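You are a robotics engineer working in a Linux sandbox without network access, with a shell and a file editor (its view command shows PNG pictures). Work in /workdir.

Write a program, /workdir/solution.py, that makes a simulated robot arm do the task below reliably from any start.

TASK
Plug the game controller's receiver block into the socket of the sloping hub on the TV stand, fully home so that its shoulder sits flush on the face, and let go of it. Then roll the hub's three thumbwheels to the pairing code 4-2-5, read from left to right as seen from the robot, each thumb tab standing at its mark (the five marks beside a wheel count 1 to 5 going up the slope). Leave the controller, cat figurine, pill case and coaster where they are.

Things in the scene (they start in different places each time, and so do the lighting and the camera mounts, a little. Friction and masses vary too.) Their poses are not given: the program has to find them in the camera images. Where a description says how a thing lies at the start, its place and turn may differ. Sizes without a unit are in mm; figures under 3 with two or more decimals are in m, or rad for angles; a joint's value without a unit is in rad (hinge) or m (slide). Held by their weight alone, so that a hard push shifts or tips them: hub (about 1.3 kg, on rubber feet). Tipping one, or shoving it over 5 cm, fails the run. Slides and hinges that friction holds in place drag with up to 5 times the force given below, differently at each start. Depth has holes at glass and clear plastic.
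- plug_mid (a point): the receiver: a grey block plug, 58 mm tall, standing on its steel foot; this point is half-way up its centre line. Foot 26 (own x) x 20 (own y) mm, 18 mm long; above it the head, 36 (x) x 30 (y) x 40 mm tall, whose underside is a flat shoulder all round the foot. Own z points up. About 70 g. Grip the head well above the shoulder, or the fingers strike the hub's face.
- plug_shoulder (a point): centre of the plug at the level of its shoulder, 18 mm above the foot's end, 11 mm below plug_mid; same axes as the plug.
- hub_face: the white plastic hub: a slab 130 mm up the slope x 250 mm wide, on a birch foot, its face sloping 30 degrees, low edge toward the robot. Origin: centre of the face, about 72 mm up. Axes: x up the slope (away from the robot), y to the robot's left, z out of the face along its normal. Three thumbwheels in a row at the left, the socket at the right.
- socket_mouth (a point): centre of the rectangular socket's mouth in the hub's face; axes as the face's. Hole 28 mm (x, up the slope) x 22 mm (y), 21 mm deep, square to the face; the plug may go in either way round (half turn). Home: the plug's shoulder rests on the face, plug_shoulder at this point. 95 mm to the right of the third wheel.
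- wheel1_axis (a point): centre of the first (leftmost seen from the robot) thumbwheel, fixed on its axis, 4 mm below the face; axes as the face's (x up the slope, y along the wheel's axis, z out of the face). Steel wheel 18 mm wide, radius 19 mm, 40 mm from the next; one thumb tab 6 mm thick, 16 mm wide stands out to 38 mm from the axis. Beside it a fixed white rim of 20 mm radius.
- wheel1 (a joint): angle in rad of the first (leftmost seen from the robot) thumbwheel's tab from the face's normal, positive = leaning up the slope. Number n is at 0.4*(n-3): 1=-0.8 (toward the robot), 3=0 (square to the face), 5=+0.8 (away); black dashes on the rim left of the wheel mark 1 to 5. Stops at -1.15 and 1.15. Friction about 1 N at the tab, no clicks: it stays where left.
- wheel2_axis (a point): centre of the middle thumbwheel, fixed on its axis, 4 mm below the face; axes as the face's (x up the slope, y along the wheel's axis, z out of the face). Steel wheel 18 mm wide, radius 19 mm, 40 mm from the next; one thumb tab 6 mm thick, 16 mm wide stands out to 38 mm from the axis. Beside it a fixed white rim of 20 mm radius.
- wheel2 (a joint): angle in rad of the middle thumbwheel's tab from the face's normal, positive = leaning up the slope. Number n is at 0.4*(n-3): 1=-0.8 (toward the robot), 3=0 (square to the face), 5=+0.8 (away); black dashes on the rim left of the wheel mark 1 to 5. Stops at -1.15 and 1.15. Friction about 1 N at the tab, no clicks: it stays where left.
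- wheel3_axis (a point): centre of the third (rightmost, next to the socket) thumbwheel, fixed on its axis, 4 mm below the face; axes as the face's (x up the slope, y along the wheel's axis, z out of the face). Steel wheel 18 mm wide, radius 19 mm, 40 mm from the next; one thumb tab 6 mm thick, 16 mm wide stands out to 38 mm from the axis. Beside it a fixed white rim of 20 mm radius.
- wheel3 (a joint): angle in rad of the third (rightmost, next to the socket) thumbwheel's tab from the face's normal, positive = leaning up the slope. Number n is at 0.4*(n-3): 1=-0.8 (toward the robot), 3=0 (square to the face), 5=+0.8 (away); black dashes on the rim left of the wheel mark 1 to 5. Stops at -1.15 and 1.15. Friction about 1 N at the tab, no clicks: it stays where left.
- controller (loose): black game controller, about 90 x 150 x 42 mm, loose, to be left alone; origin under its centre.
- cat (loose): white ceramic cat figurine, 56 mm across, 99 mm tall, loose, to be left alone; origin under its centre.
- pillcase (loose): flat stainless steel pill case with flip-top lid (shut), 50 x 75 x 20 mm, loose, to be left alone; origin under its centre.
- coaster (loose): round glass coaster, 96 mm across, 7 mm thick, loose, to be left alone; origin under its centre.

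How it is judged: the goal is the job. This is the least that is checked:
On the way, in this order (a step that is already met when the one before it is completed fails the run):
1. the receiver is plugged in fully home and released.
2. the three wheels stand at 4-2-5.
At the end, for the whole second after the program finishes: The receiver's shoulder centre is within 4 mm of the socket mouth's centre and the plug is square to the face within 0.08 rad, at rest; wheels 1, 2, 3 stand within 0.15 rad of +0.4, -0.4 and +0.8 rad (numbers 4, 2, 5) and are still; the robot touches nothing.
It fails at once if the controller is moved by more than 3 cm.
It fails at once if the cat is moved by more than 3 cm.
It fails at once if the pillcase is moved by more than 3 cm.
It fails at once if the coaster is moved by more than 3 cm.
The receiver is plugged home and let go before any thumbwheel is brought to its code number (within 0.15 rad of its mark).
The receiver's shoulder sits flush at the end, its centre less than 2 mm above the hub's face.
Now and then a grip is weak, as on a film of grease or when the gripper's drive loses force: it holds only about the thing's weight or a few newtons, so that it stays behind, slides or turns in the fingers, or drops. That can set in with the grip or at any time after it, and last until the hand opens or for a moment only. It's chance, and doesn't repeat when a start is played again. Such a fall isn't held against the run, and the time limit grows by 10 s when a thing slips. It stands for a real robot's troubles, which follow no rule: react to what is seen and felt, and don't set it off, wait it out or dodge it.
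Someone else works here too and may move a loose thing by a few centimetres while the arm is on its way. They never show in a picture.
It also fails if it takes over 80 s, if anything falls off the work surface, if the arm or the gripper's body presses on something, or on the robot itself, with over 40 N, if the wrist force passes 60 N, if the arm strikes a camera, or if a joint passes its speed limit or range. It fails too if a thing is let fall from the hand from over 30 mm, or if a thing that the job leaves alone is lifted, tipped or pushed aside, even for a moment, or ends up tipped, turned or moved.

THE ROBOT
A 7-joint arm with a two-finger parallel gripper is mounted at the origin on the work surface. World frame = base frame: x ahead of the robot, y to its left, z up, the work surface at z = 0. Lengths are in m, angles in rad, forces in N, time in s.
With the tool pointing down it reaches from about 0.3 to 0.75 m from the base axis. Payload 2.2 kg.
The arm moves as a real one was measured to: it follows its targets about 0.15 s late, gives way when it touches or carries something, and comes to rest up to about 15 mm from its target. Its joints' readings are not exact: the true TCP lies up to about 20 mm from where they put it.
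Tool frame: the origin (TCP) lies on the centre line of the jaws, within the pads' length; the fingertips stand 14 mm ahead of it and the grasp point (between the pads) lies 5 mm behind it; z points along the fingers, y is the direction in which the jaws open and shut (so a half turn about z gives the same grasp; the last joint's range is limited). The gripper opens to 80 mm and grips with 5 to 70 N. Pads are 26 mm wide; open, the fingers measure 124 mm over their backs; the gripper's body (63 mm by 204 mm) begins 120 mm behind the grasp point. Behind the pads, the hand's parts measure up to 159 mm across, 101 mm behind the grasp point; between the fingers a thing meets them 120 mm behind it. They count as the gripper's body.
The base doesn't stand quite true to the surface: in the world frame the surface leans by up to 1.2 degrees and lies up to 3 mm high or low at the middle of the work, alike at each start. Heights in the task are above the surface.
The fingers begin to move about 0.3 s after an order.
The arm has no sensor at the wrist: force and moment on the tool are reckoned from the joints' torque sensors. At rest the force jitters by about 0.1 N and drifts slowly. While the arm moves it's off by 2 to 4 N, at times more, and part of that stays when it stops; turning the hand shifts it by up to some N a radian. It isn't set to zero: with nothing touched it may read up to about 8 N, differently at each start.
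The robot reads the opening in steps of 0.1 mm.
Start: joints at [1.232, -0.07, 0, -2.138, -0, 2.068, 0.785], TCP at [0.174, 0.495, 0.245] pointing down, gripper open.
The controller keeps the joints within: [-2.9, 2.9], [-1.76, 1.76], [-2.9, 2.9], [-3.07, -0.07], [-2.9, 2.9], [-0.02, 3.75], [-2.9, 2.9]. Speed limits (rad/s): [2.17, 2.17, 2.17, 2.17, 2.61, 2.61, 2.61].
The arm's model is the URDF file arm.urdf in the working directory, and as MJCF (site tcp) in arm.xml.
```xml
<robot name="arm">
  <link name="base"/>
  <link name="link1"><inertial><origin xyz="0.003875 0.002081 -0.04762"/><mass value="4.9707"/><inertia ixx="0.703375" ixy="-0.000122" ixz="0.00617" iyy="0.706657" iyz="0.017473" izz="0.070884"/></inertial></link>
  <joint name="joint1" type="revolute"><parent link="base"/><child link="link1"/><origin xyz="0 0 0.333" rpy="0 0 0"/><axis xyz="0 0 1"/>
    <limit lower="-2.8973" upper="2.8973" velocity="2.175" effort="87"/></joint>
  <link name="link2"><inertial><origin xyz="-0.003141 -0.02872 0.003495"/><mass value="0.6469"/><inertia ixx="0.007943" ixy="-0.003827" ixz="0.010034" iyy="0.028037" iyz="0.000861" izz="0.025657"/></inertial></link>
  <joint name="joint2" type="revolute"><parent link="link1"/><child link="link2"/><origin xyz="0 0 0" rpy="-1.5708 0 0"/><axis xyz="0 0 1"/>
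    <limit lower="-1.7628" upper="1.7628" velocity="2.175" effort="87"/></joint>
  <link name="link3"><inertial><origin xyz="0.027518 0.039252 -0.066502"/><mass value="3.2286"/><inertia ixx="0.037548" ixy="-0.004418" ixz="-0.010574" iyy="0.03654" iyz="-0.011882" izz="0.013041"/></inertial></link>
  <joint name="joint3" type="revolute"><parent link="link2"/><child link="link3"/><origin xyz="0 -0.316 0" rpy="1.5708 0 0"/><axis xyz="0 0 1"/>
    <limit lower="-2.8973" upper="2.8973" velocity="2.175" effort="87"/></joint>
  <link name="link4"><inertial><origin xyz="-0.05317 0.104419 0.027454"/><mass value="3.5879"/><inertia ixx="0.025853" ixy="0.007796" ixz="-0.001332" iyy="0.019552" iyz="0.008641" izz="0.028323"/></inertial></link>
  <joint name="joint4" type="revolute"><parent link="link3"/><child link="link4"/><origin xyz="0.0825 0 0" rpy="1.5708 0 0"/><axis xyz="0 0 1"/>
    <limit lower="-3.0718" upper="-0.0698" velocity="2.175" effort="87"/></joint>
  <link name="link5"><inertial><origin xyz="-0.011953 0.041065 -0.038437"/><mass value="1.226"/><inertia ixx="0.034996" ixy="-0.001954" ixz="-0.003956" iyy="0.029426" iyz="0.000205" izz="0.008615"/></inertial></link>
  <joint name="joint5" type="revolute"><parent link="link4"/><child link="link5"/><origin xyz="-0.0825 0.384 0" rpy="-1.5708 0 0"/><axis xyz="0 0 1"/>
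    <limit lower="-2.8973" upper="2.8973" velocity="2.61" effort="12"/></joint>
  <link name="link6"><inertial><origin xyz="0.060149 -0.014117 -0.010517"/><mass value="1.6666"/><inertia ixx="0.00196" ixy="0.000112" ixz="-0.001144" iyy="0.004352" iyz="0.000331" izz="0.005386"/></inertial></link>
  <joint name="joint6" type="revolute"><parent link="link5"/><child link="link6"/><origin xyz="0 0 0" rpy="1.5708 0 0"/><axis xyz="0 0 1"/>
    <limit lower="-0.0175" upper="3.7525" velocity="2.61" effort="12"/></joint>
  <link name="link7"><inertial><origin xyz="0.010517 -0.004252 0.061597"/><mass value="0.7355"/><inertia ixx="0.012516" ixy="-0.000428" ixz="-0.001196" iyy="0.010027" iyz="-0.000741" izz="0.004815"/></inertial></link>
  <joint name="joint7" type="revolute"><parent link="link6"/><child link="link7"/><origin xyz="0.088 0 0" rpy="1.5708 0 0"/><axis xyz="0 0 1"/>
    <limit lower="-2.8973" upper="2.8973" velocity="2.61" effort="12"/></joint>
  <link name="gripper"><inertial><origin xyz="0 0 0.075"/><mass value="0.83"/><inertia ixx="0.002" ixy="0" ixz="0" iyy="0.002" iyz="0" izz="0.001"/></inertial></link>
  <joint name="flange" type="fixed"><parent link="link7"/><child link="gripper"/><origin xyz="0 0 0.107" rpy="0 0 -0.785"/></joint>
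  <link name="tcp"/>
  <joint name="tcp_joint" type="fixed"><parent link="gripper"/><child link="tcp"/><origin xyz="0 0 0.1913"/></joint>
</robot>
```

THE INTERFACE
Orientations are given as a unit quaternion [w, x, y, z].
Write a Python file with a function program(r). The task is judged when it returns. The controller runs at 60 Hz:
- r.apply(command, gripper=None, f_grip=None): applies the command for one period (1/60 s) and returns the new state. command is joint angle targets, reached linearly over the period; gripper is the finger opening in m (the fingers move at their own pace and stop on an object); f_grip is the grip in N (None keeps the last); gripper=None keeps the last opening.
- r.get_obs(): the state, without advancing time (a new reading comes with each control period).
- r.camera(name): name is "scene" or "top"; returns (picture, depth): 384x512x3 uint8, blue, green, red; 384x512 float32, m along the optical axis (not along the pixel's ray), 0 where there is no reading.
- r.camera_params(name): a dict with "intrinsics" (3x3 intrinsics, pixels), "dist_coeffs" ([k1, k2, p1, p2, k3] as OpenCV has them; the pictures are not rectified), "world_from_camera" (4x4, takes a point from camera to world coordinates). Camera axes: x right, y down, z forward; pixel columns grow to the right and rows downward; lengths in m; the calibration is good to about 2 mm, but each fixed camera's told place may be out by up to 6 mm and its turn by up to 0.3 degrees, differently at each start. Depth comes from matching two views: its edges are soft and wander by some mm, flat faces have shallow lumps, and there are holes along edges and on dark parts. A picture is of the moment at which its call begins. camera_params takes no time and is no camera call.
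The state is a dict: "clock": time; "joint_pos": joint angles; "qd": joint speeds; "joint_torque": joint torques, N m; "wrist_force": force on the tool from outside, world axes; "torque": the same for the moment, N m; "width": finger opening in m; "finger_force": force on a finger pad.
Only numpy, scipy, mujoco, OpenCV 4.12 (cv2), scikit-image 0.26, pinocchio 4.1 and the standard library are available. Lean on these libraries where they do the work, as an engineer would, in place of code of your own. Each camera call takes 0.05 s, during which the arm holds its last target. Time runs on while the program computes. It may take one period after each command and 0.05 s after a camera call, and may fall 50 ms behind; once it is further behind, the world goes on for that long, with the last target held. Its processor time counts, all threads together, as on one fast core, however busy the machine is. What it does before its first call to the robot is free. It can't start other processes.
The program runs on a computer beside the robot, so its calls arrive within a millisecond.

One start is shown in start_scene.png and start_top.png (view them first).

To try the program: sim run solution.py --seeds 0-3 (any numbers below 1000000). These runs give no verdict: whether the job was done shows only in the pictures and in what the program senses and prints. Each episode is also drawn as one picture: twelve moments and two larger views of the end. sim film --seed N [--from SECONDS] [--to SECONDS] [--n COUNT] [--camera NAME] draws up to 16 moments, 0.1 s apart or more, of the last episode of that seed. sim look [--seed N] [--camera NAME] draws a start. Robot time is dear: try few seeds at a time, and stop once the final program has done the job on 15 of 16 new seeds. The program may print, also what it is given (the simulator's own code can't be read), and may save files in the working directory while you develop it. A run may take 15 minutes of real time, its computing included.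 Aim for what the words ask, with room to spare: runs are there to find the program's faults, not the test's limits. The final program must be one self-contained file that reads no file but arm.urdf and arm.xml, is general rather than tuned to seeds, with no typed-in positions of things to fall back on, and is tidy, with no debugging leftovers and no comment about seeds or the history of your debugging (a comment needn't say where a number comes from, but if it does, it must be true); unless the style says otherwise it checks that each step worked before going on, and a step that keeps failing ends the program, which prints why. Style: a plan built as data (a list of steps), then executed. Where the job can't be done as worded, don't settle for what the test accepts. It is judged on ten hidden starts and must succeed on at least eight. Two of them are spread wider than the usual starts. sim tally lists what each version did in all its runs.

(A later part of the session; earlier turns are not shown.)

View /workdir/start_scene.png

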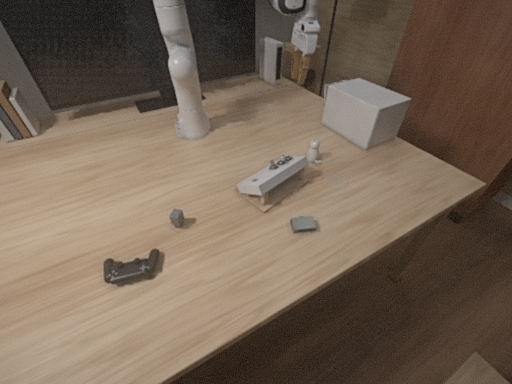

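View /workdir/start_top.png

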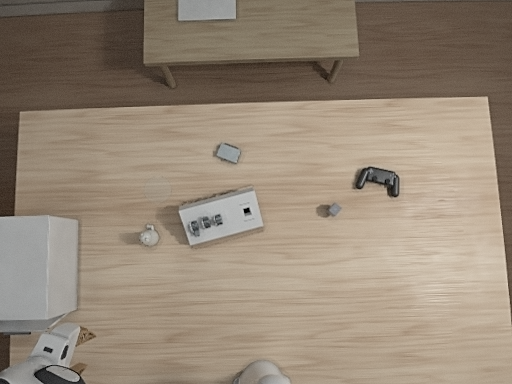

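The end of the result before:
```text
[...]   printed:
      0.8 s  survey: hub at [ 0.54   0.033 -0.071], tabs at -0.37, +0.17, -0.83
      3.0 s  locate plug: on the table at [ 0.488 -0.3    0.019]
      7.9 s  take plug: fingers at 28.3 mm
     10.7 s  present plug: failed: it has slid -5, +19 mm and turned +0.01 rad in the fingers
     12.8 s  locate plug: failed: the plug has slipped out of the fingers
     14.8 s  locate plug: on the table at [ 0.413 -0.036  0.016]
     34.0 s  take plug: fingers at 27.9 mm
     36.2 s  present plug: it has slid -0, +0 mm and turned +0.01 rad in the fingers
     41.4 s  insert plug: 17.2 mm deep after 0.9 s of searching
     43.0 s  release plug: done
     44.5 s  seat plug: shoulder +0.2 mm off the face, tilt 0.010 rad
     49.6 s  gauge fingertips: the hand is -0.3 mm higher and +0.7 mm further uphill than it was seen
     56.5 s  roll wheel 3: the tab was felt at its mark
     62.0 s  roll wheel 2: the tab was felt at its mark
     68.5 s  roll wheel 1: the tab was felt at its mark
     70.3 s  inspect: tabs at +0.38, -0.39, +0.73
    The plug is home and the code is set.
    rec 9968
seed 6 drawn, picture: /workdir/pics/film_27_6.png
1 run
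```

```bash
cd /workdir && sim film --seed 6 --from 9.5 --to 34 --n 16; python dev/s3.py 9968 9.5 13 8
```

View /workdir/pics/part_3_6.png

```text
picture: /workdir/pics/part_3_6.png
9.59   [  20.8 -109.9   93.8] err [-3.2 -1.9 -0.8 -0.7  2.8 -4. ] F [ 2.3 -3.3  0.6] w 28.3 44.1
9.72   [ 11.6 -93.9  87.7] err [-1.7 -1.9 -0.4 -1.1  1.5 -3.1] F [ 2.3 -2.2  0.5] w 28.3 44.1
9.86   [  3.6 -86.5  80.2] err [-1.6 -1.  -0.1 -0.6  3.1 -3.2] F [ 2.4 -1.4  1.2] w 28.3 44.1
9.99   [  0.5 -86.1  74.8] err [-0.5 -1.1  0.5 -1.   0.1 -1.9] F [ 2.5 -0.1  0.6] w 28.3 44.1
10.12   [  0.1 -86.1  73.7] err [-0.4 -1.1  0.3 -1.1 -0.2 -1.9] F [ 1.8 -0.5  2.7] w 28.3 44.1
10.93   [ -0.5 -87.2  72.3] err [ 1.3 -0.6  0.6 -0.8 -2.6 -1.1] F [ 1.  -2.4  2.6] w 0.5 0.0
11.06   [  2.4 -87.1  73.8] err [ 3.4 -0.6  1.  -0.9 -8.2 -0.7] F [ 1.  -2.4  0.1] w 0.5 0.0
11.19   [  9.6 -87.   81.9] err [  5.    0.4   0.3   0.3 -12.6   1.1] F [ 2.1 -1.5 -0.6] w 0.5 0.0
11.32   [ 14.1 -94.   93.4] err [ 3.1  1.6 -0.2  2.  -5.6  2.2] F [ 1.5 -0.3 -0. ] w 0.5 0.0
11.46   [  16.3 -113.9  107.1] err [ 2.6  1.4  0.2  2.  -3.5  1.8] F [2.6 1.  0. ] w 0.5 0.0
11.59   [   8.3 -145.6  116.6] err [ 2.1  1.6  0.   1.7 -6.1  1.9] F [ 3.3 -0.7  0.5] w 0.5 0.0
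11.72   [  -9.4 -177.2  117.5] err [ 0.6  2.1 -1.5  0.8 -7.4  3. ] F [ 4.3 -0.2  0.6] w 0.5 0.0
11.86   [ -31.3 -201.2  104.7] err [-1.6 -0.8 -2.3 -0.1 -3.2 -0.4] F [ 1.8 -2.2  0.9] w 0.5 0.0
11.99   [ -54.5 -210.4   82.5] err [-4.9 -1.4  0.1  1.6 10.5 -4.7] F [ 1.2 -2.3 -0.4] w 0.5 0.0
12.12   [ -65.6 -208.4   61.9] err [-1.2  0.9  1.8  5.5 10.3 -0.8] F [ 0.7 -2.  -1.7] w 0.5 0.0
12.26   [ -71.  -206.7   51.5] err [0.6 2.1 1.7 4.6 5.2 2.6] F [ 2.6 -2.1 -0.2] w 0.5 0.0
12.39   [ -75.1 -208.5   49.5] err [-2.4  0.3  1.2  2.1  6.  -1.3] F [ 1.9 -1.6  0.9] w 0.5 0.0
12.53   [ -74.6 -209.6   49.1] err [-1.9 -0.8  0.7  0.5  3.  -2.3] F [ 3.5 -1.8  0. ] w 0.5 0.0
12.66   [ -73.7 -208.5   48.8] err [-1.   0.3  0.4  1.7  1.3 -0.2] F [ 0.7 -2.8 -1.8] w 0.5 0.0
12.79   [ -72.7 -208.5   48.8] err [-0.   0.3  0.4  1.7 -0.1  0.4] F [ 1.  -2.6 -2.1] w 0.5 0.0
12.93   [ -72.7 -208.6   48.8] err [ 0.   0.2  0.4  1.6 -0.2  0.4] F [ 0.6 -1.7 -2.1] w 0.5 0.0
```

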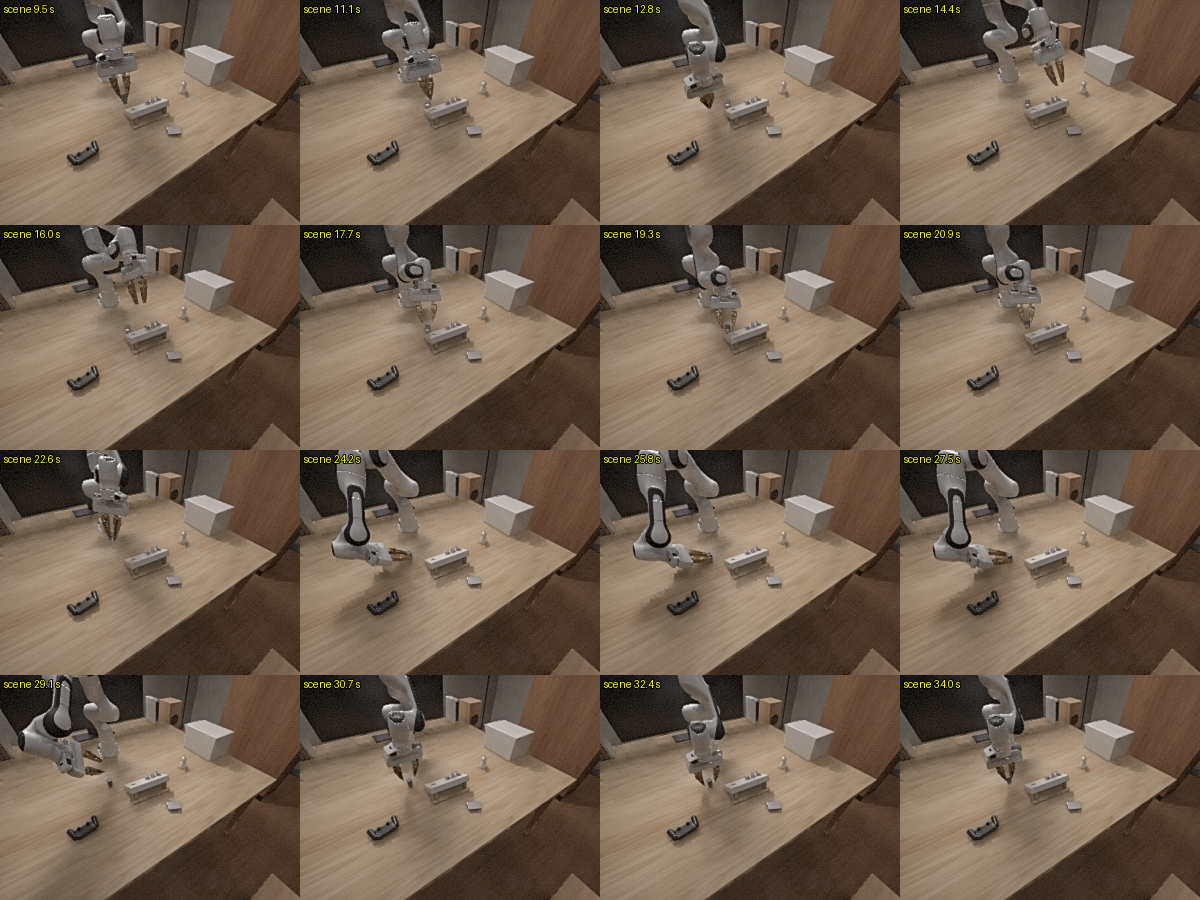

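```bash
cd /workdir && cat > /tmp/e.py <<'E'
import sys;sys.path.insert(0,'dev');from ed import *
rep('''        self.belief.set_hand(np.mean(readings, axis=0), self.robot.get_obs()["width"])''','''        self.arm.obs = self.robot.get_obs()
        self.belief.set_hand(np.mean(readings, axis=0), self.arm.width)''')
between('''        start = belief.save()
        doubt =''','''    def note_clutter''','''        start = belief.save()
        seen_before = np.sqrt(belief.P[Belief.JOINTS, Belief.JOINTS].mean()) < 0.009
        near_then_far = [(3, 0, 0.4), (8, 0, 0.4), (14, 0.01, 0.55)] if seen_before else [(10, 0, 0.4), (14, 0, 0.4)]
        for radius, doubt, enough in near_then_far:
            belief.loosen(Belief.JOINTS, doubt)
            if share(belief.refit({"hand": radius})["hand"]) > enough:
                return True
            belief.restore(start)
        return seen_before

''')
rep('''"""Take pictures and correct the hand's pose, and the hub's if asked."""''','''"""Take pictures and correct the hand's pose, and the hub's if asked; return whether the hand's is known."""''')
rep('''        self.arm.settle(5 * MM)
        self.look()
''','''        self.arm.settle(5 * MM)
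        return self.look()
''')
rep('''        for aside in (0.6, -0.7):
            self.go_to_lookout(bearing + aside)
''','''        for aside in (0.6, -0.7, 1.1):
            if not self.go_to_lookout(bearing + aside):
                continue
''')
rep('''raise StepFailed("the plug is nowhere to be seen")''','''raise StepFailed("the plug or the fingers cannot be made out in the pictures")''')
done()
E
python /tmp/e.py; awk 'length>120{print FILENAME": "FNR": "length}' solution.py; python - <<'E'
import ast,re
s=open('/workdir/solution.py').read();t=ast.parse(s)
names=set()
for n in ast.walk(t):
    if isinstance(n,(ast.FunctionDef,ast.ClassDef)):names.add(n.name)
    if isinstance(n,ast.Name) and isinstance(n.ctx,ast.Store):names.add(n.id)
    if isinstance(n,ast.Attribute) and isinstance(n.ctx,ast.Store):names.add(n.attr)
    if isinstance(n,ast.alias):names.add(n.asname or n.name)
    if isinstance(n,ast.arg):names.add(n.arg)
print([n for n in names if len(re.findall(r'\b'+n+r'\b',s))<2])
for f in ast.walk(t):
    if isinstance(f,ast.FunctionDef):
        st={n.id for n in ast.walk(f) if isinstance(n,ast.Name) and isinstance(n.ctx,ast.Store)}|{a.arg for a in f.args.args}
        ld={n.id for n in ast.walk(f) if isinstance(n,ast.Name) and isinstance(n.ctx,ast.Load)}
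        if st-ld-{'_','self'}:print(f.name,st-ld)
E
sim run solution.py --seeds 100-103
```

```text
['program']
seed 100: ran (46.16 s, 1.16 s of it while the program computed)
  peaks (forces smoothed over 0.04 s; joint_speed as a share of its limit): {'wrist_N': 13.33, 'joint_speed': 0.51}
  printed:
      0.8 s  survey: hub at [ 0.461  0.142 -0.274], tabs at -0.34, +0.32, +0.26
      3.2 s  locate plug: on the table at [ 0.429 -0.341  0.019]
      8.4 s  take plug: fingers at 28.0 mm
     11.6 s  present plug: it has slid -0, -1 mm and turned +0.00 rad in the fingers
     16.9 s  insert plug: 17.7 mm deep after 0.9 s of searching
     18.5 s  release plug: done
     19.8 s  seat plug: shoulder +0.2 mm off the face, tilt 0.023 rad
     24.9 s  gauge fingertips: the hand is -0.4 mm higher and +1.6 mm further uphill than it was seen
     30.7 s  roll wheel 3: the tab was felt at its mark
     36.8 s  roll wheel 2: the tab was felt at its mark
     43.1 s  roll wheel 1: the tab was felt at its mark
     44.9 s  inspect: tabs at +0.49, -0.39, +0.72
    The plug is home and the code is set.
seed 101: ran (42.4 s, 1.05 s of it while the program computed)
  peaks (forces smoothed over 0.04 s; joint_speed as a share of its limit): {'wrist_N': 11.15, 'joint_speed': 0.63}
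  printed:
      0.7 s  survey: hub at [0.682 0.081 0.058], tabs at -0.15, +0.17, +0.03
      2.3 s  locate plug: on the table at [ 0.469 -0.146  0.018]
      7.8 s  take plug: fingers at 27.9 mm
     10.5 s  present plug: it has slid -0, +1 mm and turned +0.00 rad in the fingers
     15.1 s  insert plug: 17.3 mm deep after 0.0 s of searching
     16.7 s  release plug: done
     18.1 s  seat plug: shoulder +0.9 mm off the face, tilt 0.012 rad
     23.4 s  gauge fingertips: the hand is -0.8 mm higher and +0.6 mm further uphill than it was seen
     28.6 s  roll wheel 3: the tab was felt at its mark
     34.8 s  roll wheel 2: the tab was felt at its mark
     39.6 s  roll wheel 1: the tab was felt at its mark
     41.1 s  inspect: tabs at +0.39, -0.42, +0.75
    The plug is home and the code is set.
seed 102: stopped at 90.00 s: out of time (90.0 s, 3.5 s of it while the program computed)
  peaks (forces smoothed over 0.04 s; joint_speed as a share of its limit): {'wrist_N': 12.86, 'joint_speed': 0.74}; upsets: ['plug was moved 26 mm at 3.7 s']
  printed:
      0.7 s  survey: hub at [ 0.46  -0.021 -0.115], tabs at -0.02, +0.37, -0.78
      2.7 s  locate plug: on the table at [ 0.612 -0.18   0.018]
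      5.0 s  take plug: failed: the plug has been moved
      7.6 s  locate plug: on the table at [ 0.586 -0.171  0.017]
     12.5 s  take plug: fingers at 27.9 mm
     15.4 s  present plug: it has slid -1, +1 mm and turned +0.04 rad in the fingers
     21.1 s  insert plug: failed: the plug did not go into the socket
     21.1 s  present plug: failed: a pose is out of reach
     27.2 s  locate plug: put back on the table
     29.1 s  take plug: failed: the plug has been moved
     31.4 s  locate plug: on the table at [ 0.36  -0.224  0.017]
     49.1 s  take plug: fingers at 29.4 mm
     51.4 s  present plug: it has slid -1, -1 mm and turned +0.03 rad in the fingers
     56.7 s  insert plug: failed: the plug did not go into the socket
     57.8 s  present plug: failed: it has slid -2, -7 mm and turned +0.04 rad in the fingers
     63.0 s  locate plug: put back on the table
     64.4 s  take plug: failed: the plug has been moved
     71.4 s  locate plug: on the table at [ 0.35  -0.227  0.017]
     76.6 s  take plug: fingers at 27.6 mm
     78.7 s  present plug: it has slid -1, -1 mm and turned +0.03 rad in the fingers
     86.1 s  insert plug: failed: the plug did not go into the socket
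     89.7 s  present plug: it has slid -1, -1 mm and turned +0.00 rad in the fingers
seed 103: ran (49.31 s, 1.36 s of it while the program computed)
  peaks (forces smoothed over 0.04 s; joint_speed as a share of its limit): {'wrist_N': 11.52, 'joint_speed': 0.6}; upsets: ['plug was moved 18 mm at 4.0 s']
  printed:
      0.8 s  survey: hub at [ 0.559 -0.054  0.214], tabs at -0.34, +0.43, -0.27
      3.2 s  locate plug: on the table at [ 0.475 -0.384  0.017]
      5.2 s  take plug: failed: the plug has been moved
      7.4 s  locate plug: on the table at [ 0.474 -0.402  0.016]
     12.2 s  take plug: fingers at 27.9 mm
     14.9 s  present plug: it has slid +1, -1 mm and turned -0.00 rad in the fingers
     20.5 s  insert plug: 18.2 mm deep after 0.8 s of searching
     22.0 s  release plug: done
     23.5 s  seat plug: shoulder +0.4 mm off the face, tilt 0.005 rad
     28.7 s  gauge fingertips: the hand is -0.1 mm higher and +3.0 mm further uphill than it was seen
     35.2 s  roll wheel 3: the tab was felt at its mark
     40.5 s  roll wheel 2: the tab was felt at its mark
     46.3 s  roll wheel 1: the tab was felt at its mark
     48.0 s  inspect: tabs at +0.40, -0.44, +0.67
    The plug is home and the code is set.
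seed 100 drawn, picture: /workdir/pics/film_31_100.png
seed 101 drawn, picture: /workdir/pics/film_31_101.png
seed 102 drawn, picture: /workdir/pics/film_31_102.png
seed 103 drawn, picture: /workdir/pics/film_31_103.png
4 run
```

View /workdir/pics/film_31_102.png

```bash
cd /workdir && sim film --seed 102 --from 15 --to 30 --n 16; sim film --seed 102 --from 51 --to 66 --n 16;  sim film --seed 102 --from 78 --to 90 --n 12; ls pics | grep part
```

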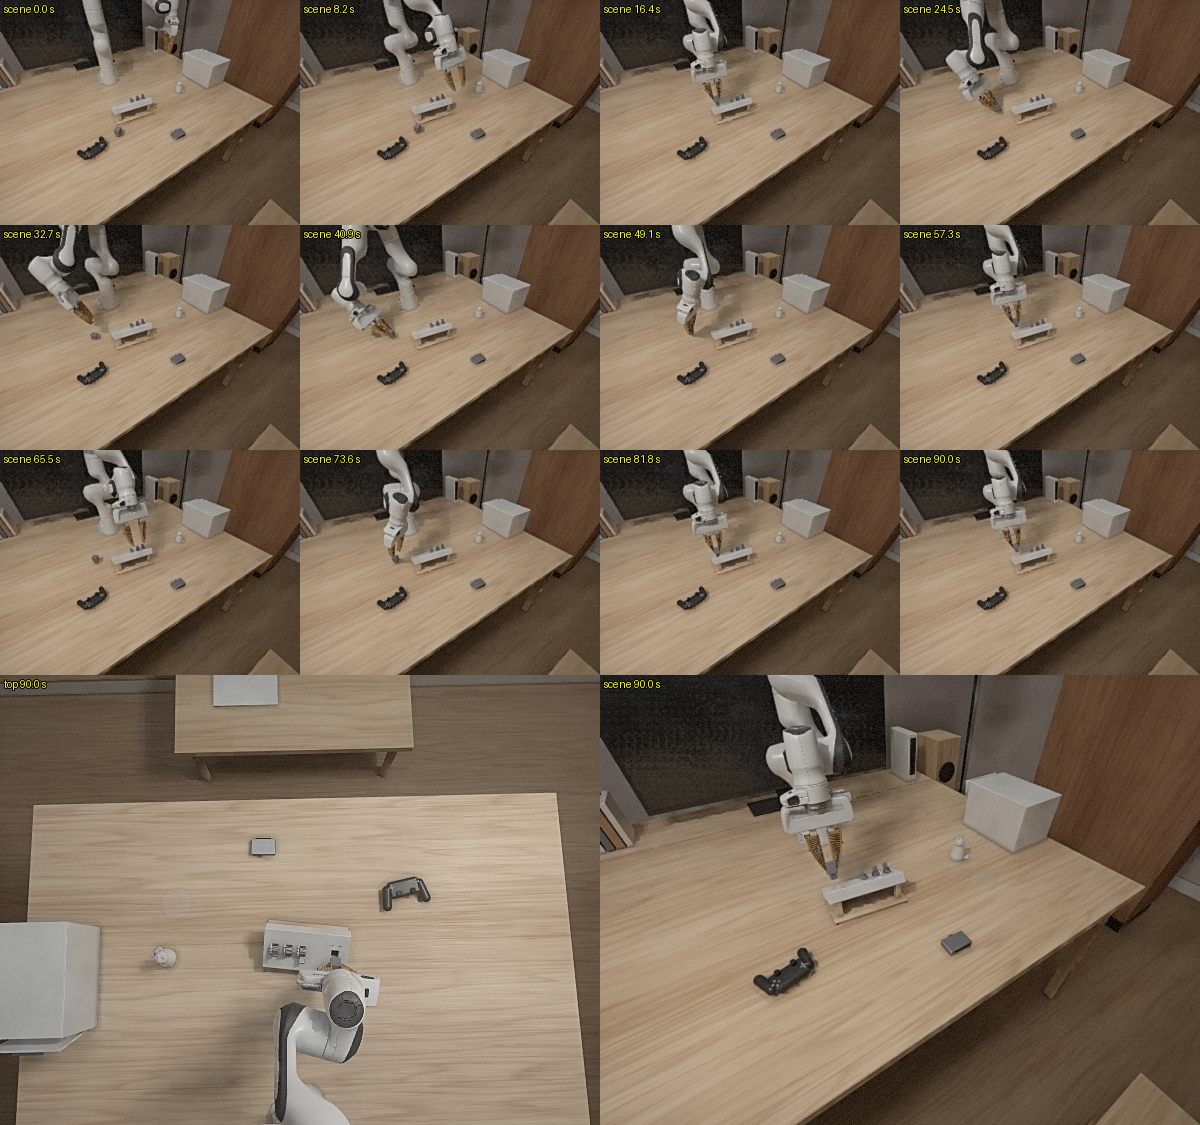

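```text
picture: /workdir/pics/part_4_102.png
picture: /workdir/pics/part_5_102.png
picture: /workdir/pics/part_6_102.png
part_0_0.png
part_1_1.png
part_2_7.png
part_3_6.png
part_4_102.png
part_5_102.png
part_6_102.png
```

View /workdir/pics/part_4_102.png

```bash
cd /workdir && cat >> dev/tail.py <<'E'
if 'STOP_' in globals():
    _st2=Arm.step
    def _st3(self,aim,soft=None):
        if self.obs['clock']>STOP_:raise RuntimeError('stop')
        _st2(self,aim,soft)
    Arm.step=_st3
E
cat > dev/gos.sh <<'E'
cd /workdir; (cat solution.py; echo "STOP_=$2"; cat dev/tail.py) > dev/rec_solution.py; sim run dev/rec_solution.py --seeds $1
E
bash dev/gos.sh 102 28
```

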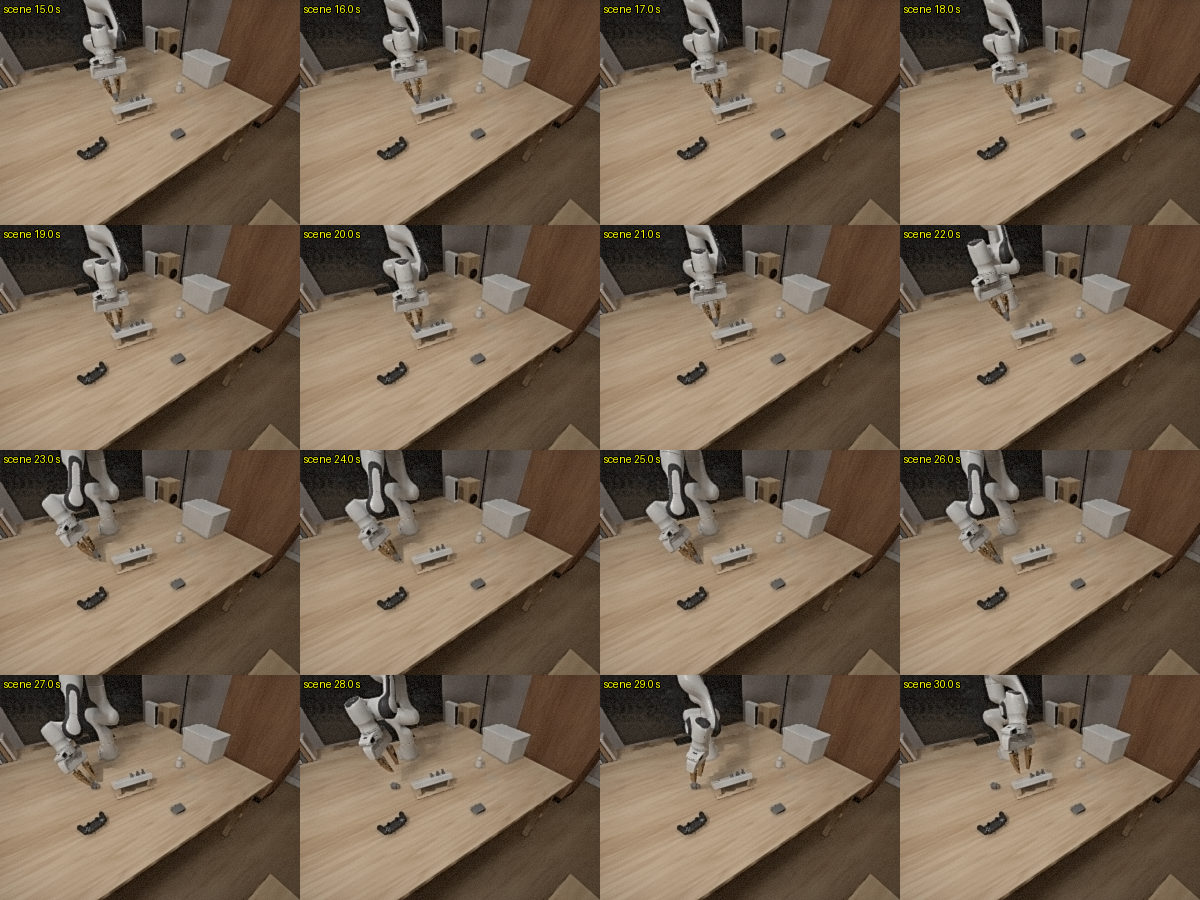

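```text
seed 102: ran (29.32 s, 1.27 s of it while the program computed)
  peaks (forces smoothed over 0.04 s; joint_speed as a share of its limit): {'wrist_N': 11.49, 'joint_speed': 0.74}; upsets: ['plug was moved 26 mm at 3.7 s']
  printed:
      0.7 s  survey: hub at [ 0.46  -0.021 -0.115], tabs at -0.02, +0.37, -0.78
      2.7 s  locate plug: on the table at [ 0.612 -0.18   0.018]
      5.0 s  take plug: failed: the plug has been moved
      7.6 s  locate plug: on the table at [ 0.586 -0.171  0.017]
     12.8 s  take plug: fingers at 27.4 mm
     15.7 s  present plug: it has slid -1, +4 mm and turned +0.04 rad in the fingers
     22.0 s  insert plug: failed: the plug did not go into the socket
     22.0 s  present plug: failed: a pose is out of reach
     27.9 s  locate plug: put back on the table
    Traceback (most recent call last):
      File "/workdir/dev/rec_solution.py", line 1488, in program
        try:_prog(r)
            ~~~~~^^^
      File "/workdir/dev/rec_solution.py", line 1455, in program
        outcome = step.action(job, *step.arguments) or "done"
                  ~~~~~~~~~~~^^^^^^^^^^^^^^^^^^^^^^
      File "/workdir/dev/rec_solution.py", line 1262, in take
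        self.pick(grasp)
        ~~~~~~~~~^^^^^^^
      File "/workdir/dev/rec_solution.py", line 1098, in pick
        arm.swing(belief.frame("plug") @ grasp.tool @ self.APPROACH, 0.16)
        ~~~~~~~~~^^^^^^^^^^^^^^^^^^^^^^^^^^^^^^^^^^^^^^^^^^^^^^^^^^^^^^^^^
      File "/workdir/dev/rec_solution.py", line 819, in swing
        self.follow(knots + [end], speed, 30.0)
        ~~~~~~~~~~~^^^^^^^^^^^^^^^^^^^^^^^^^^^^
      File "/workdir/dev/rec_solution.py", line 789, in follow
        self.step(aim)
        ~~~~~~~~~^^^^^
      File "/workdir/dev/rec_solution.py", line 1496, in _st3
        if self.obs['clock']>STOP_:raise RuntimeError('stop')
                                   ^^^^^^^^^^^^^^^^^^^^^^^^^^
    RuntimeError: stop
    
    rec 2852
seed 102 drawn, picture: /workdir/pics/film_32_102.png
1 run
```

```bash
cd /workdir && python dev/s3.py 2852 15.7 22 8; python dev/s1.py 2852 4 5 6 7
```

View /workdir/dev/a.png

```text
15.79   [  3.2 -85.1  73.5] err [ 1.6 -0.5  0.3 -0.9 -4.   0.4] F [ 1.1 -1.9 -1.4] w 27.4 45.0
15.93   [  3.2 -85.1  73.5] err [ 1.6 -0.5  0.3 -0.9 -3.9  0.4] F [ 1.5 -1.5 -1.3] w 27.4 45.0
16.06   [  3.2 -83.6  71.9] err [ 1.3  1.   0.   0.6 -3.6  5. ] F [ 1.3 -1.3 -1. ] w 27.4 45.0
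16.19   [  4.3 -82.4  66.4] err [ 1.7  2.5 -0.   2.7 -6.1  7.8] F [ 1.   0.  -0.3] w 27.4 45.0
16.32   [  5.  -83.2  60.1] err [ 1.7  1.9 -0.2  3.2 -8.3  4. ] F [ 0.7 -1.2  0. ] w 27.4 45.0
16.46   [  4.6 -84.2  57.4] err [ 1.1  0.9 -0.8  2.3 -5.4  1.2] F [ 1.1 -0.6 -1. ] w 27.4 45.0
16.59   [  4.1 -85.1  57.4] err [ 0.6 -0.  -0.8  1.6 -3.2  0.1] F [ 2.3 -0.1 -1.8] w 27.4 45.0
16.93 S [  4.2 -85.4  57.1] err [ 0.3 -0.1 -0.8  1.  -1.2  0.5] F [ 2.1 -0.5 -1.7] w 27.4 45.0
17.06 S [  4.2 -85.4  56.8] err [ 0.5 -0.3  0.1 -0.1 -1.1  0.5] F [ 2.2 -0.7 -1.7] w 27.4 45.0
17.19 S [  2.4 -85.4  55.3] err [-1.3 -0.3 -0.1  0.2  2.2 -0.2] F [ 1.7  0.  -0.2] w 27.4 45.0
17.32 S [ -0.3 -85.2  53.4] err [-3.9 -0.1 -0.7  1.   8.4 -0.4] F [ 3.5 -1.  -1.4] w 27.4 45.0
17.46 S [  0.5 -85.3  52.9] err [-3.1 -0.2 -0.1  1.   8.1 -0.4] F [ 1.9 -0.1 -0.9] w 27.4 45.0
17.59 S [  2.4 -85.6  52.4] err [-1.2 -0.5  0.6  0.4  4.5 -0.2] F [ 1.7  0.2 -1.5] w 27.4 45.0
17.73 S [  2.5 -85.8  51. ] err [-1.2 -0.7  0.5  0.1  3.4 -0.1] F [ 0.4 -0.7 -2.3] w 27.4 45.0
17.86 S [  2.3 -85.9  49.4] err [-1.4 -0.9  0.1 -0.3  2.8 -0.1] F [ 0.3 -0.3 -0.3] w 27.4 45.0
17.99 S [  2.8 -86.   48.2] err [-0.8 -1.   0.2 -0.4  2.1  0.1] F [ 0.3 -2.9  2.5] w 27.4 45.0
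18.12 S [  3.1 -85.5  47.7] err [-0.5 -0.4  0.9  0.1  1.7  1.4] F [ 2.1 -2.2  1.1] w 27.4 45.0
18.26 S [  3.4 -85.3  46.8] err [-0.3 -0.2  0.6  0.  -0.   2.3] F [ 1.4 -1.1 -0.5] w 27.4 45.0
18.39 S [  3.2 -85.4  45.7] err [-0.4 -0.3  0.2 -0.1  0.5  2.2] F [ 1.3 -0.2  1.7] w 27.4 45.0
18.52 S [  3.4 -85.5  45. ] err [-0.2 -0.4  0.2 -0.1  1.   2.1] F [ 1.5 -0.5  1.2] w 27.4 45.0
18.66 S [  3.3 -85.6  44.5] err [-0.3 -0.5  0.4 -0.1  1.   2.1] F [1.1 0.1 1.3] w 27.4 45.0
18.79 S [  3.3 -85.5  44. ] err [-0.3 -0.4  0.5 -0.2  0.6  2. ] F [2.3 1.1 0.2] w 27.4 45.0
18.93 S [  3.3 -85.5  43.3] err [-0.3 -0.4  0.5 -0.2  0.5  1.5] F [2.  0.9 0.6] w 27.4 45.0
19.06 S [  3.3 -85.5  42.6] err [-0.3 -0.4  0.5 -0.1  0.9  1.6] F [2.  0.4 1.1] w 27.4 45.0
19.19 S [  3.3 -85.5  41.7] err [-0.3 -0.4  0.4 -0.1  1.   1.3] F [ 2.7 -1.2  0.2] w 27.4 45.0
19.32 S [  1.2 -85.5  40.1] err [-2.2 -0.2  0.   0.2  5.9  0.6] F [ 2.7 -0.2 -1.1] w 27.4 45.0
19.46 S [  1.3 -85.6  38.4] err [-2.  -0.2  0.4  0.1  6.   0.4] F [4.  2.2 0.5] w 27.4 45.0
19.59 S [  1.3 -85.6  36.7] err [-2.  -0.2  1.   0.1  6.   0.4] F [ 2.8  2.9 -0.7] w 27.4 45.0
19.73 S [  1.3 -85.5  34.3] err [-2.  -0.1  1.   0.1  5.3  0.4] F [2.2 1.5 1.3] w 27.4 45.0
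19.86 S [  1.3 -85.5  31.7] err [-2.  -0.   0.8  0.1  5.5  0.3] F [3.5 2.  0.7] w 27.4 45.0
19.99 S [  1.2 -85.4  30.4] err [-2.1  0.   1.9  0.2  6.4  0.2] F [ 2.3  1.7 12.2] w 27.4 45.0
20.12 S [  1.2 -85.5  30.4] err [-2.1  0.   3.9  0.2  6.4  0. ] F [ 2.4  1.3 11.8] w 27.4 45.0
20.26 S [  1.2 -85.5  30.4] err [-2.1 -0.   4.7  0.1  6.4 -0.1] F [ 2.4  1.4 11.7] w 27.4 45.0
20.39 S [  1.9 -85.5  30.9] err [-0.6  0.   3.6  0.   2.5  0.1] F [0.3 2.9 0.7] w 27.4 45.0
20.93   [  2.5 -85.4  30.3] err [ 0.5  0.   0.7 -0.1 -1.1  0.1] F [0.7 2.5 0.7] w 27.4 45.0
21.07   [  2.3 -85.4  30.2] err [ 0.5  0.   0.4 -0.  -1.   0.1] F [1.  2.3 0.8] w 27.4 45.0
21.20   [  2.7 -85.4  31.3] err [ 0.8  0.1 -0.4  0.1 -1.   0.1] F [ 1.4  1.7 -0.9] w 27.4 45.0
21.33   [  3.1 -85.5  35.9] err [ 1.  -0.  -1.6  0.1 -0.5 -1.1] F [ 1.8  0.9 -4.1] w 27.4 45.0
21.47   [  3.2 -85.7  45.4] err [ 1.  -0.2 -1.5  0.2  0.5 -2.9] F [ 1.1 -0.2 -2.9] w 27.4 45.0
21.60   [  2.8 -86.6  57.2] err [ 0.7 -1.  -0.2 -0.8  0.4 -2.2] F [ 2.1 -0.8 -3.2] w 27.4 45.0
21.73   [  2.1 -86.7  68. ] err [-0.  -1.2  0.8 -1.2 -0.3 -1.2] F [ 1.  -0.1 -3.8] w 27.4 45.0
21.87   [  1.3 -86.   74.6] err [-0.7 -0.4  0.8 -0.5 -0.4 -0. ] F [ 0.9 -1.2 -3. ] w 27.4 45.0
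0 0.3 hand innov [0. 0. 0. 0. 0. 0.] hub [ 459.8   -21.37 -115.02] [('plug', [32.0, 57.0]), ('plug', [40.0, 60.0]), ('plug', [27.0, 59.0]), ('plug', [29.0, 56.0]), ('plug', [37.0, 59.0]), ('plug', [39.0, 57.0])]
1 2.5 hand innov [ -7.32   0.6   -9.96 -17.47  17.66  21.37] hub [ 1.01  2.3  -1.08] [('plug', [37.0, 58.0]), ('plug', [42.0, 60.0]), ('plug', [35.0, 58.0]), ('plug', [39.0, 57.0]), ('plug', [29.0, 57.0]), ('plug', [31.0, 55.0])]
     plug table [ 612.28 -179.8    17.99] [-3.97 -4.2  -0.01  0.34  0.    1.84]
2 5.0 hand innov [ 0.08  4.73 -0.43 10.87 -0.16  2.32] hub [-1.09 -0.14 -0.33] [('hand', [36.0, 46.0]), ('hand', [37.0, 49.0]), ('plug', [8.0, 27.0])]
3 7.4 hand innov [ 0.22 -1.58  0.33 -0.51  0.22  0.57] hub [-0.27  0.38  0.03] [('plug', [39.0, 61.0]), ('plug', [39.0, 55.0]), ('plug', [32.0, 57.0]), ('plug', [41.0, 59.0]), ('plug', [30.0, 60.0]), ('plug', [29.0, 58.0])]
     plug table [ 586.37 -171.12   18.  ] [ 0.21 -1.72 -0.    0.21  0.08  0.99]
4 9.8 hand innov [-0.88  1.46 -1.49  2.35 -0.25  0.85] hub [ 0.24 -0.8   0.3 ] [('hand', [37.0, 47.0]), ('hand', [38.0, 49.0]), ('plug', [19.0, 30.0])]
     plug table [ 586.97 -171.23   18.  ] [  0.8   -1.83  -0.     0.26  -0.18 -39.72]
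5 15.7 hand innov [ 0.34 -0.22  0.68  0.73 -0.86  0.49] hub [-0.54 -0.62 -3.18] [('plug', [30.0, 43.0]), ('plug', [29.0, 42.0]), ('plug', [29.0, 42.0]), ('plug', [29.0, 42.0]), ('plug', [29.0, 43.0]), ('plug', [29.0, 43.0])]
     plug hand [ 7.79 -0.07 29.34] [-1.15 -0.07 -6.02 -0.29 35.44 -0.1 ]
6 16.8 hand innov [-0.17 -0.27 -0.1   0.1  -0.22 -0.6 ] hub [-0.33 -0.15 -2.95] [('hub', [101.0, 181.0]), ('hand', [48.0, 65.0]), ('hand', [48.0, 65.0]), ('plug', [20.0, 34.0])]
     plug hand [ 7.63 -0.08 28.39] [-1.31 -0.08 -6.97 -0.39 46.17  0.03]
7 20.7 hand innov [ 0.21 -0.09 -0.24  0.   -0.11 -0.57] hub [-0.28 -0.09 -4.1 ] [('plug', [11.0, 17.0]), ('plug', [11.0, 16.0]), ('plug', [15.0, 22.0]), ('plug', [11.0, 16.0]), ('plug', [15.0, 23.0]), ('plug', [12.0, 18.0])]
     plug hand [ 1.13  0.02 25.74] [  0.2    0.02   6.09   0.16 -18.74   0.14]
```

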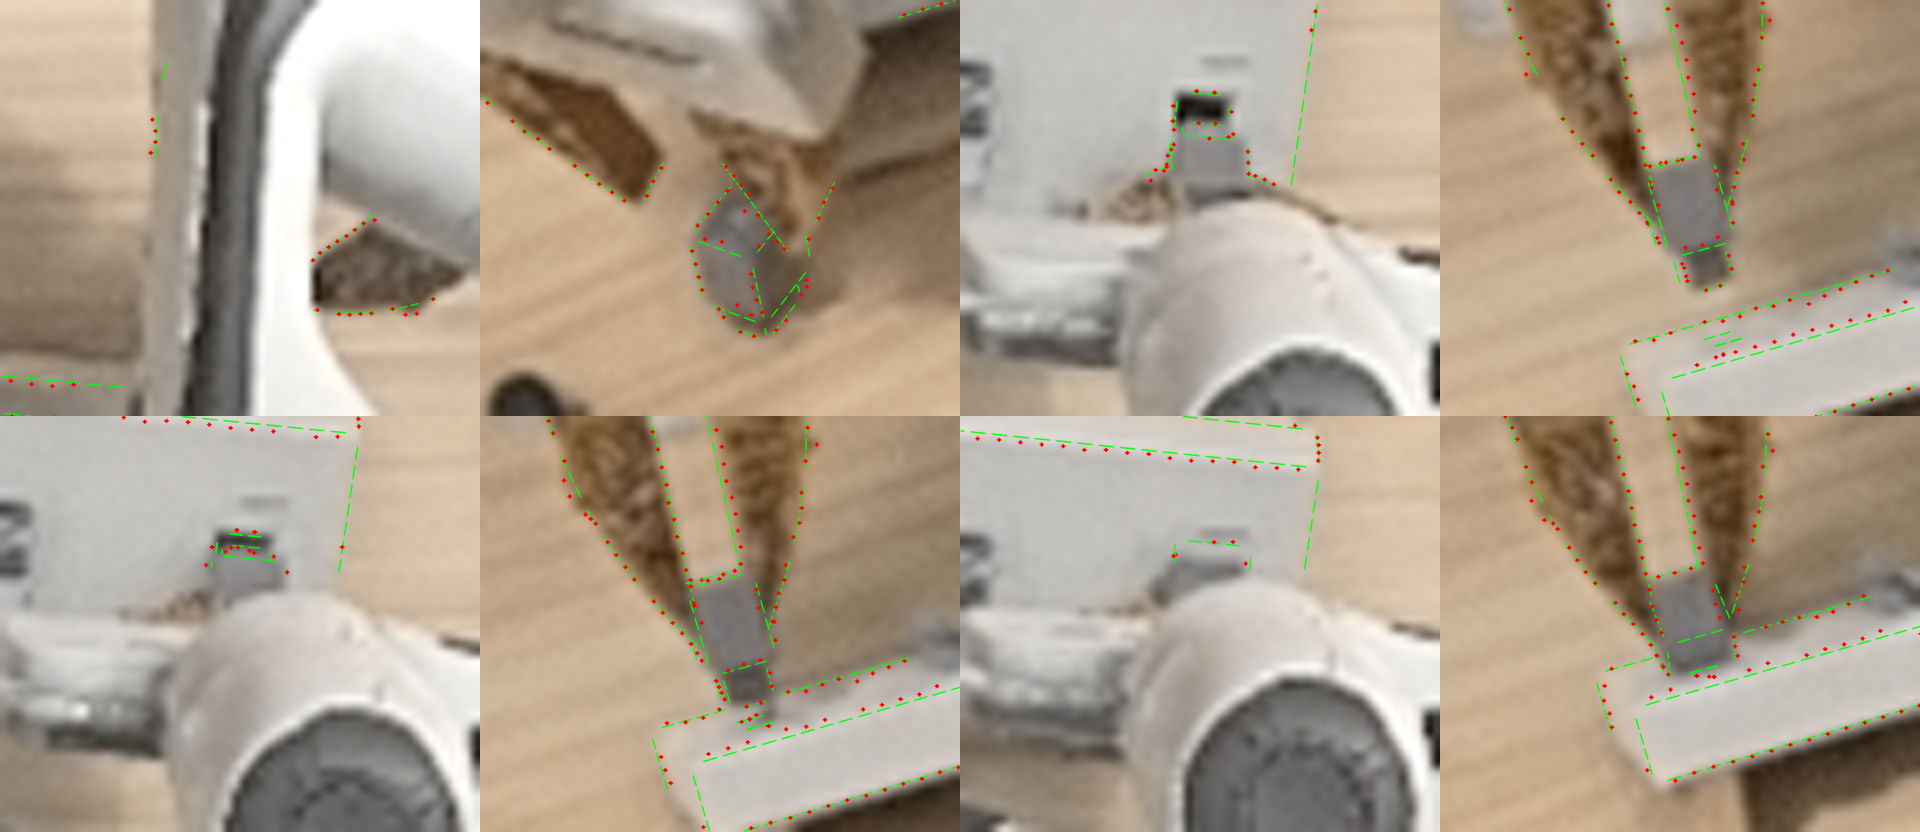

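View /workdir/pics/part_5_102.png

```bash
cd /workdir && cat > dev/s12.py <<'E'
from rp import *
import glob
for f in glob.glob('dev/rec/*.pkl'):
    k=f[8:-4]
    if k in('0',):continue
    L=load(k)
    for i,l in enumerate(L['looks']):
        if 'after' not in l or l['state'][2]!='hand':continue
        b=at(L,i,'after');T=inv(b.frame('hub'))@b.frame('hand')
        if T[2,3]<.04:
            st=b.save();o=[]
            for p in (0,6,12,18):
                b.restore(st);m=best_plug(b,[in_socket(p*MM)],1.0,1);o.append('%.1f:%d/%d'%((inv(b.frame('hub'))@b.frame('plug'))[2,3]*1e3,*m))
            b.restore(st);m=best_plug(b,[in_socket(p*MM) for p in (0,6,12,18)],1.0,4)
            print(k,i,o,(inv(b.frame('hub'))@b.frame('plug'))[:3,3]*1e3,m)
E
python dev/s12.py
```

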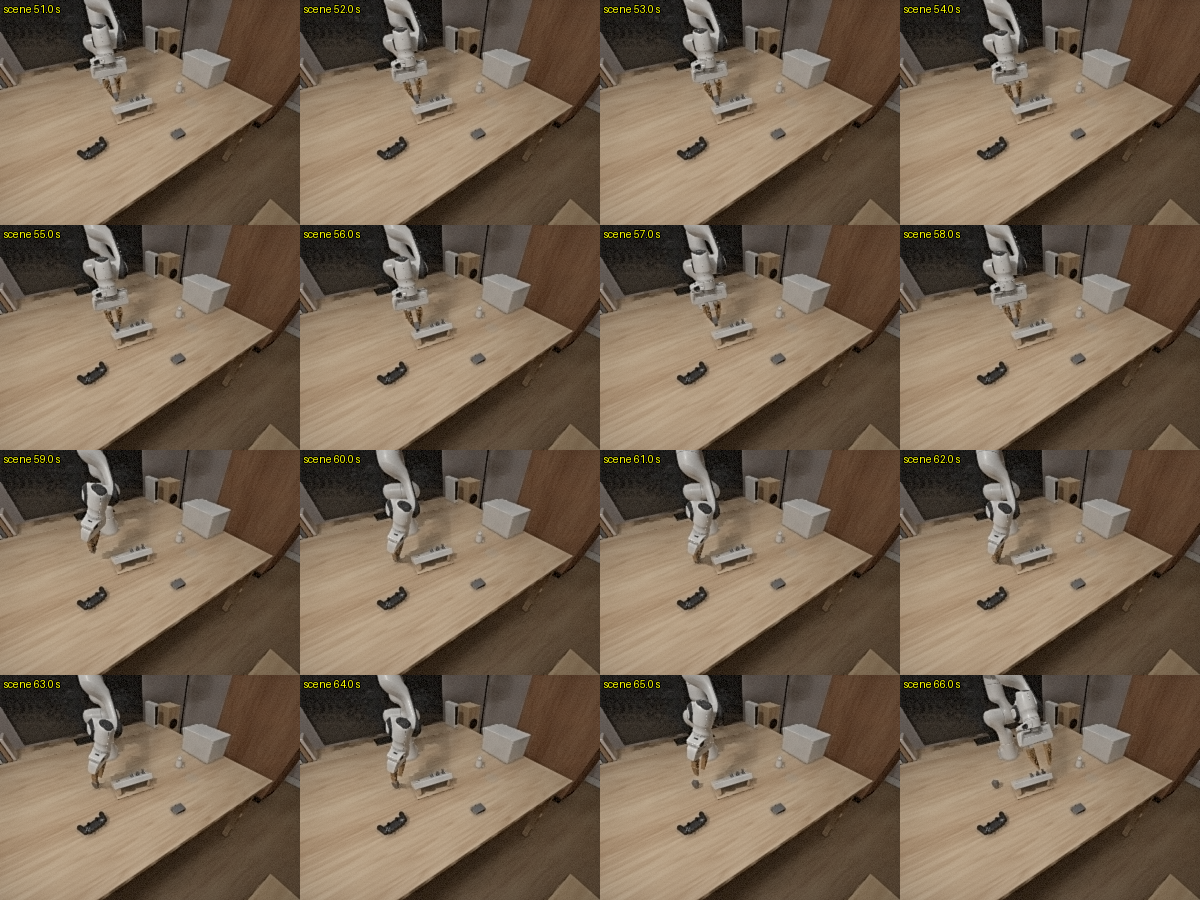

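```text
3985 4 ['0.1:23/34', '0.8:23/34', '7.7:18/34', '11.2:13/32'] [ -0.4  -85.4    0.08] [23.46 34.42]
2783 5 ['0.2:23/28', '0.6:23/30', '1.9:20/33', '17.7:13/31'] [  0.07 -84.81   0.15] [23.32 28.35]
2852 7 ['2.4:8/17', '3.3:7/15', '6.1:8/18', '16.9:4/14'] [ -0.07 -85.41   2.38] [ 8.83 17.95]
2902 4 ['0.9:27/33', '1.3:27/33', '11.3:16/31', '17.6:13/28'] [  0.5  -85.55   0.93] [27.27 33.52]
1 4 ['0.9:21/27', '1.2:21/27', '8.9:15/31', '9.4:16/31'] [  0.11 -85.     1.17] [21.43 27.89]
9570 5 ['0.0:21/30', '0.4:21/30', '7.5:18/31', '11.8:12/31'] [ -0.24 -84.9    0.03] [21.4  30.81]
3305 6 ['1.4:24/34', '1.8:25/33', '11.4:14/31', '11.9:14/31'] [  0.45 -85.25   1.83] [25.04 33.99]
4820 7 ['0.9:24/33', '1.5:25/36', '9.0:17/39', '16.6:14/40'] [ -0.35 -85.74   0.89] [24.26 33.47]
9968 9 ['0.2:19/28', '0.5:19/28', '1.6:17/29', '10.6:11/30'] [ -0.21 -84.93   0.51] [19.09 28.16]
```

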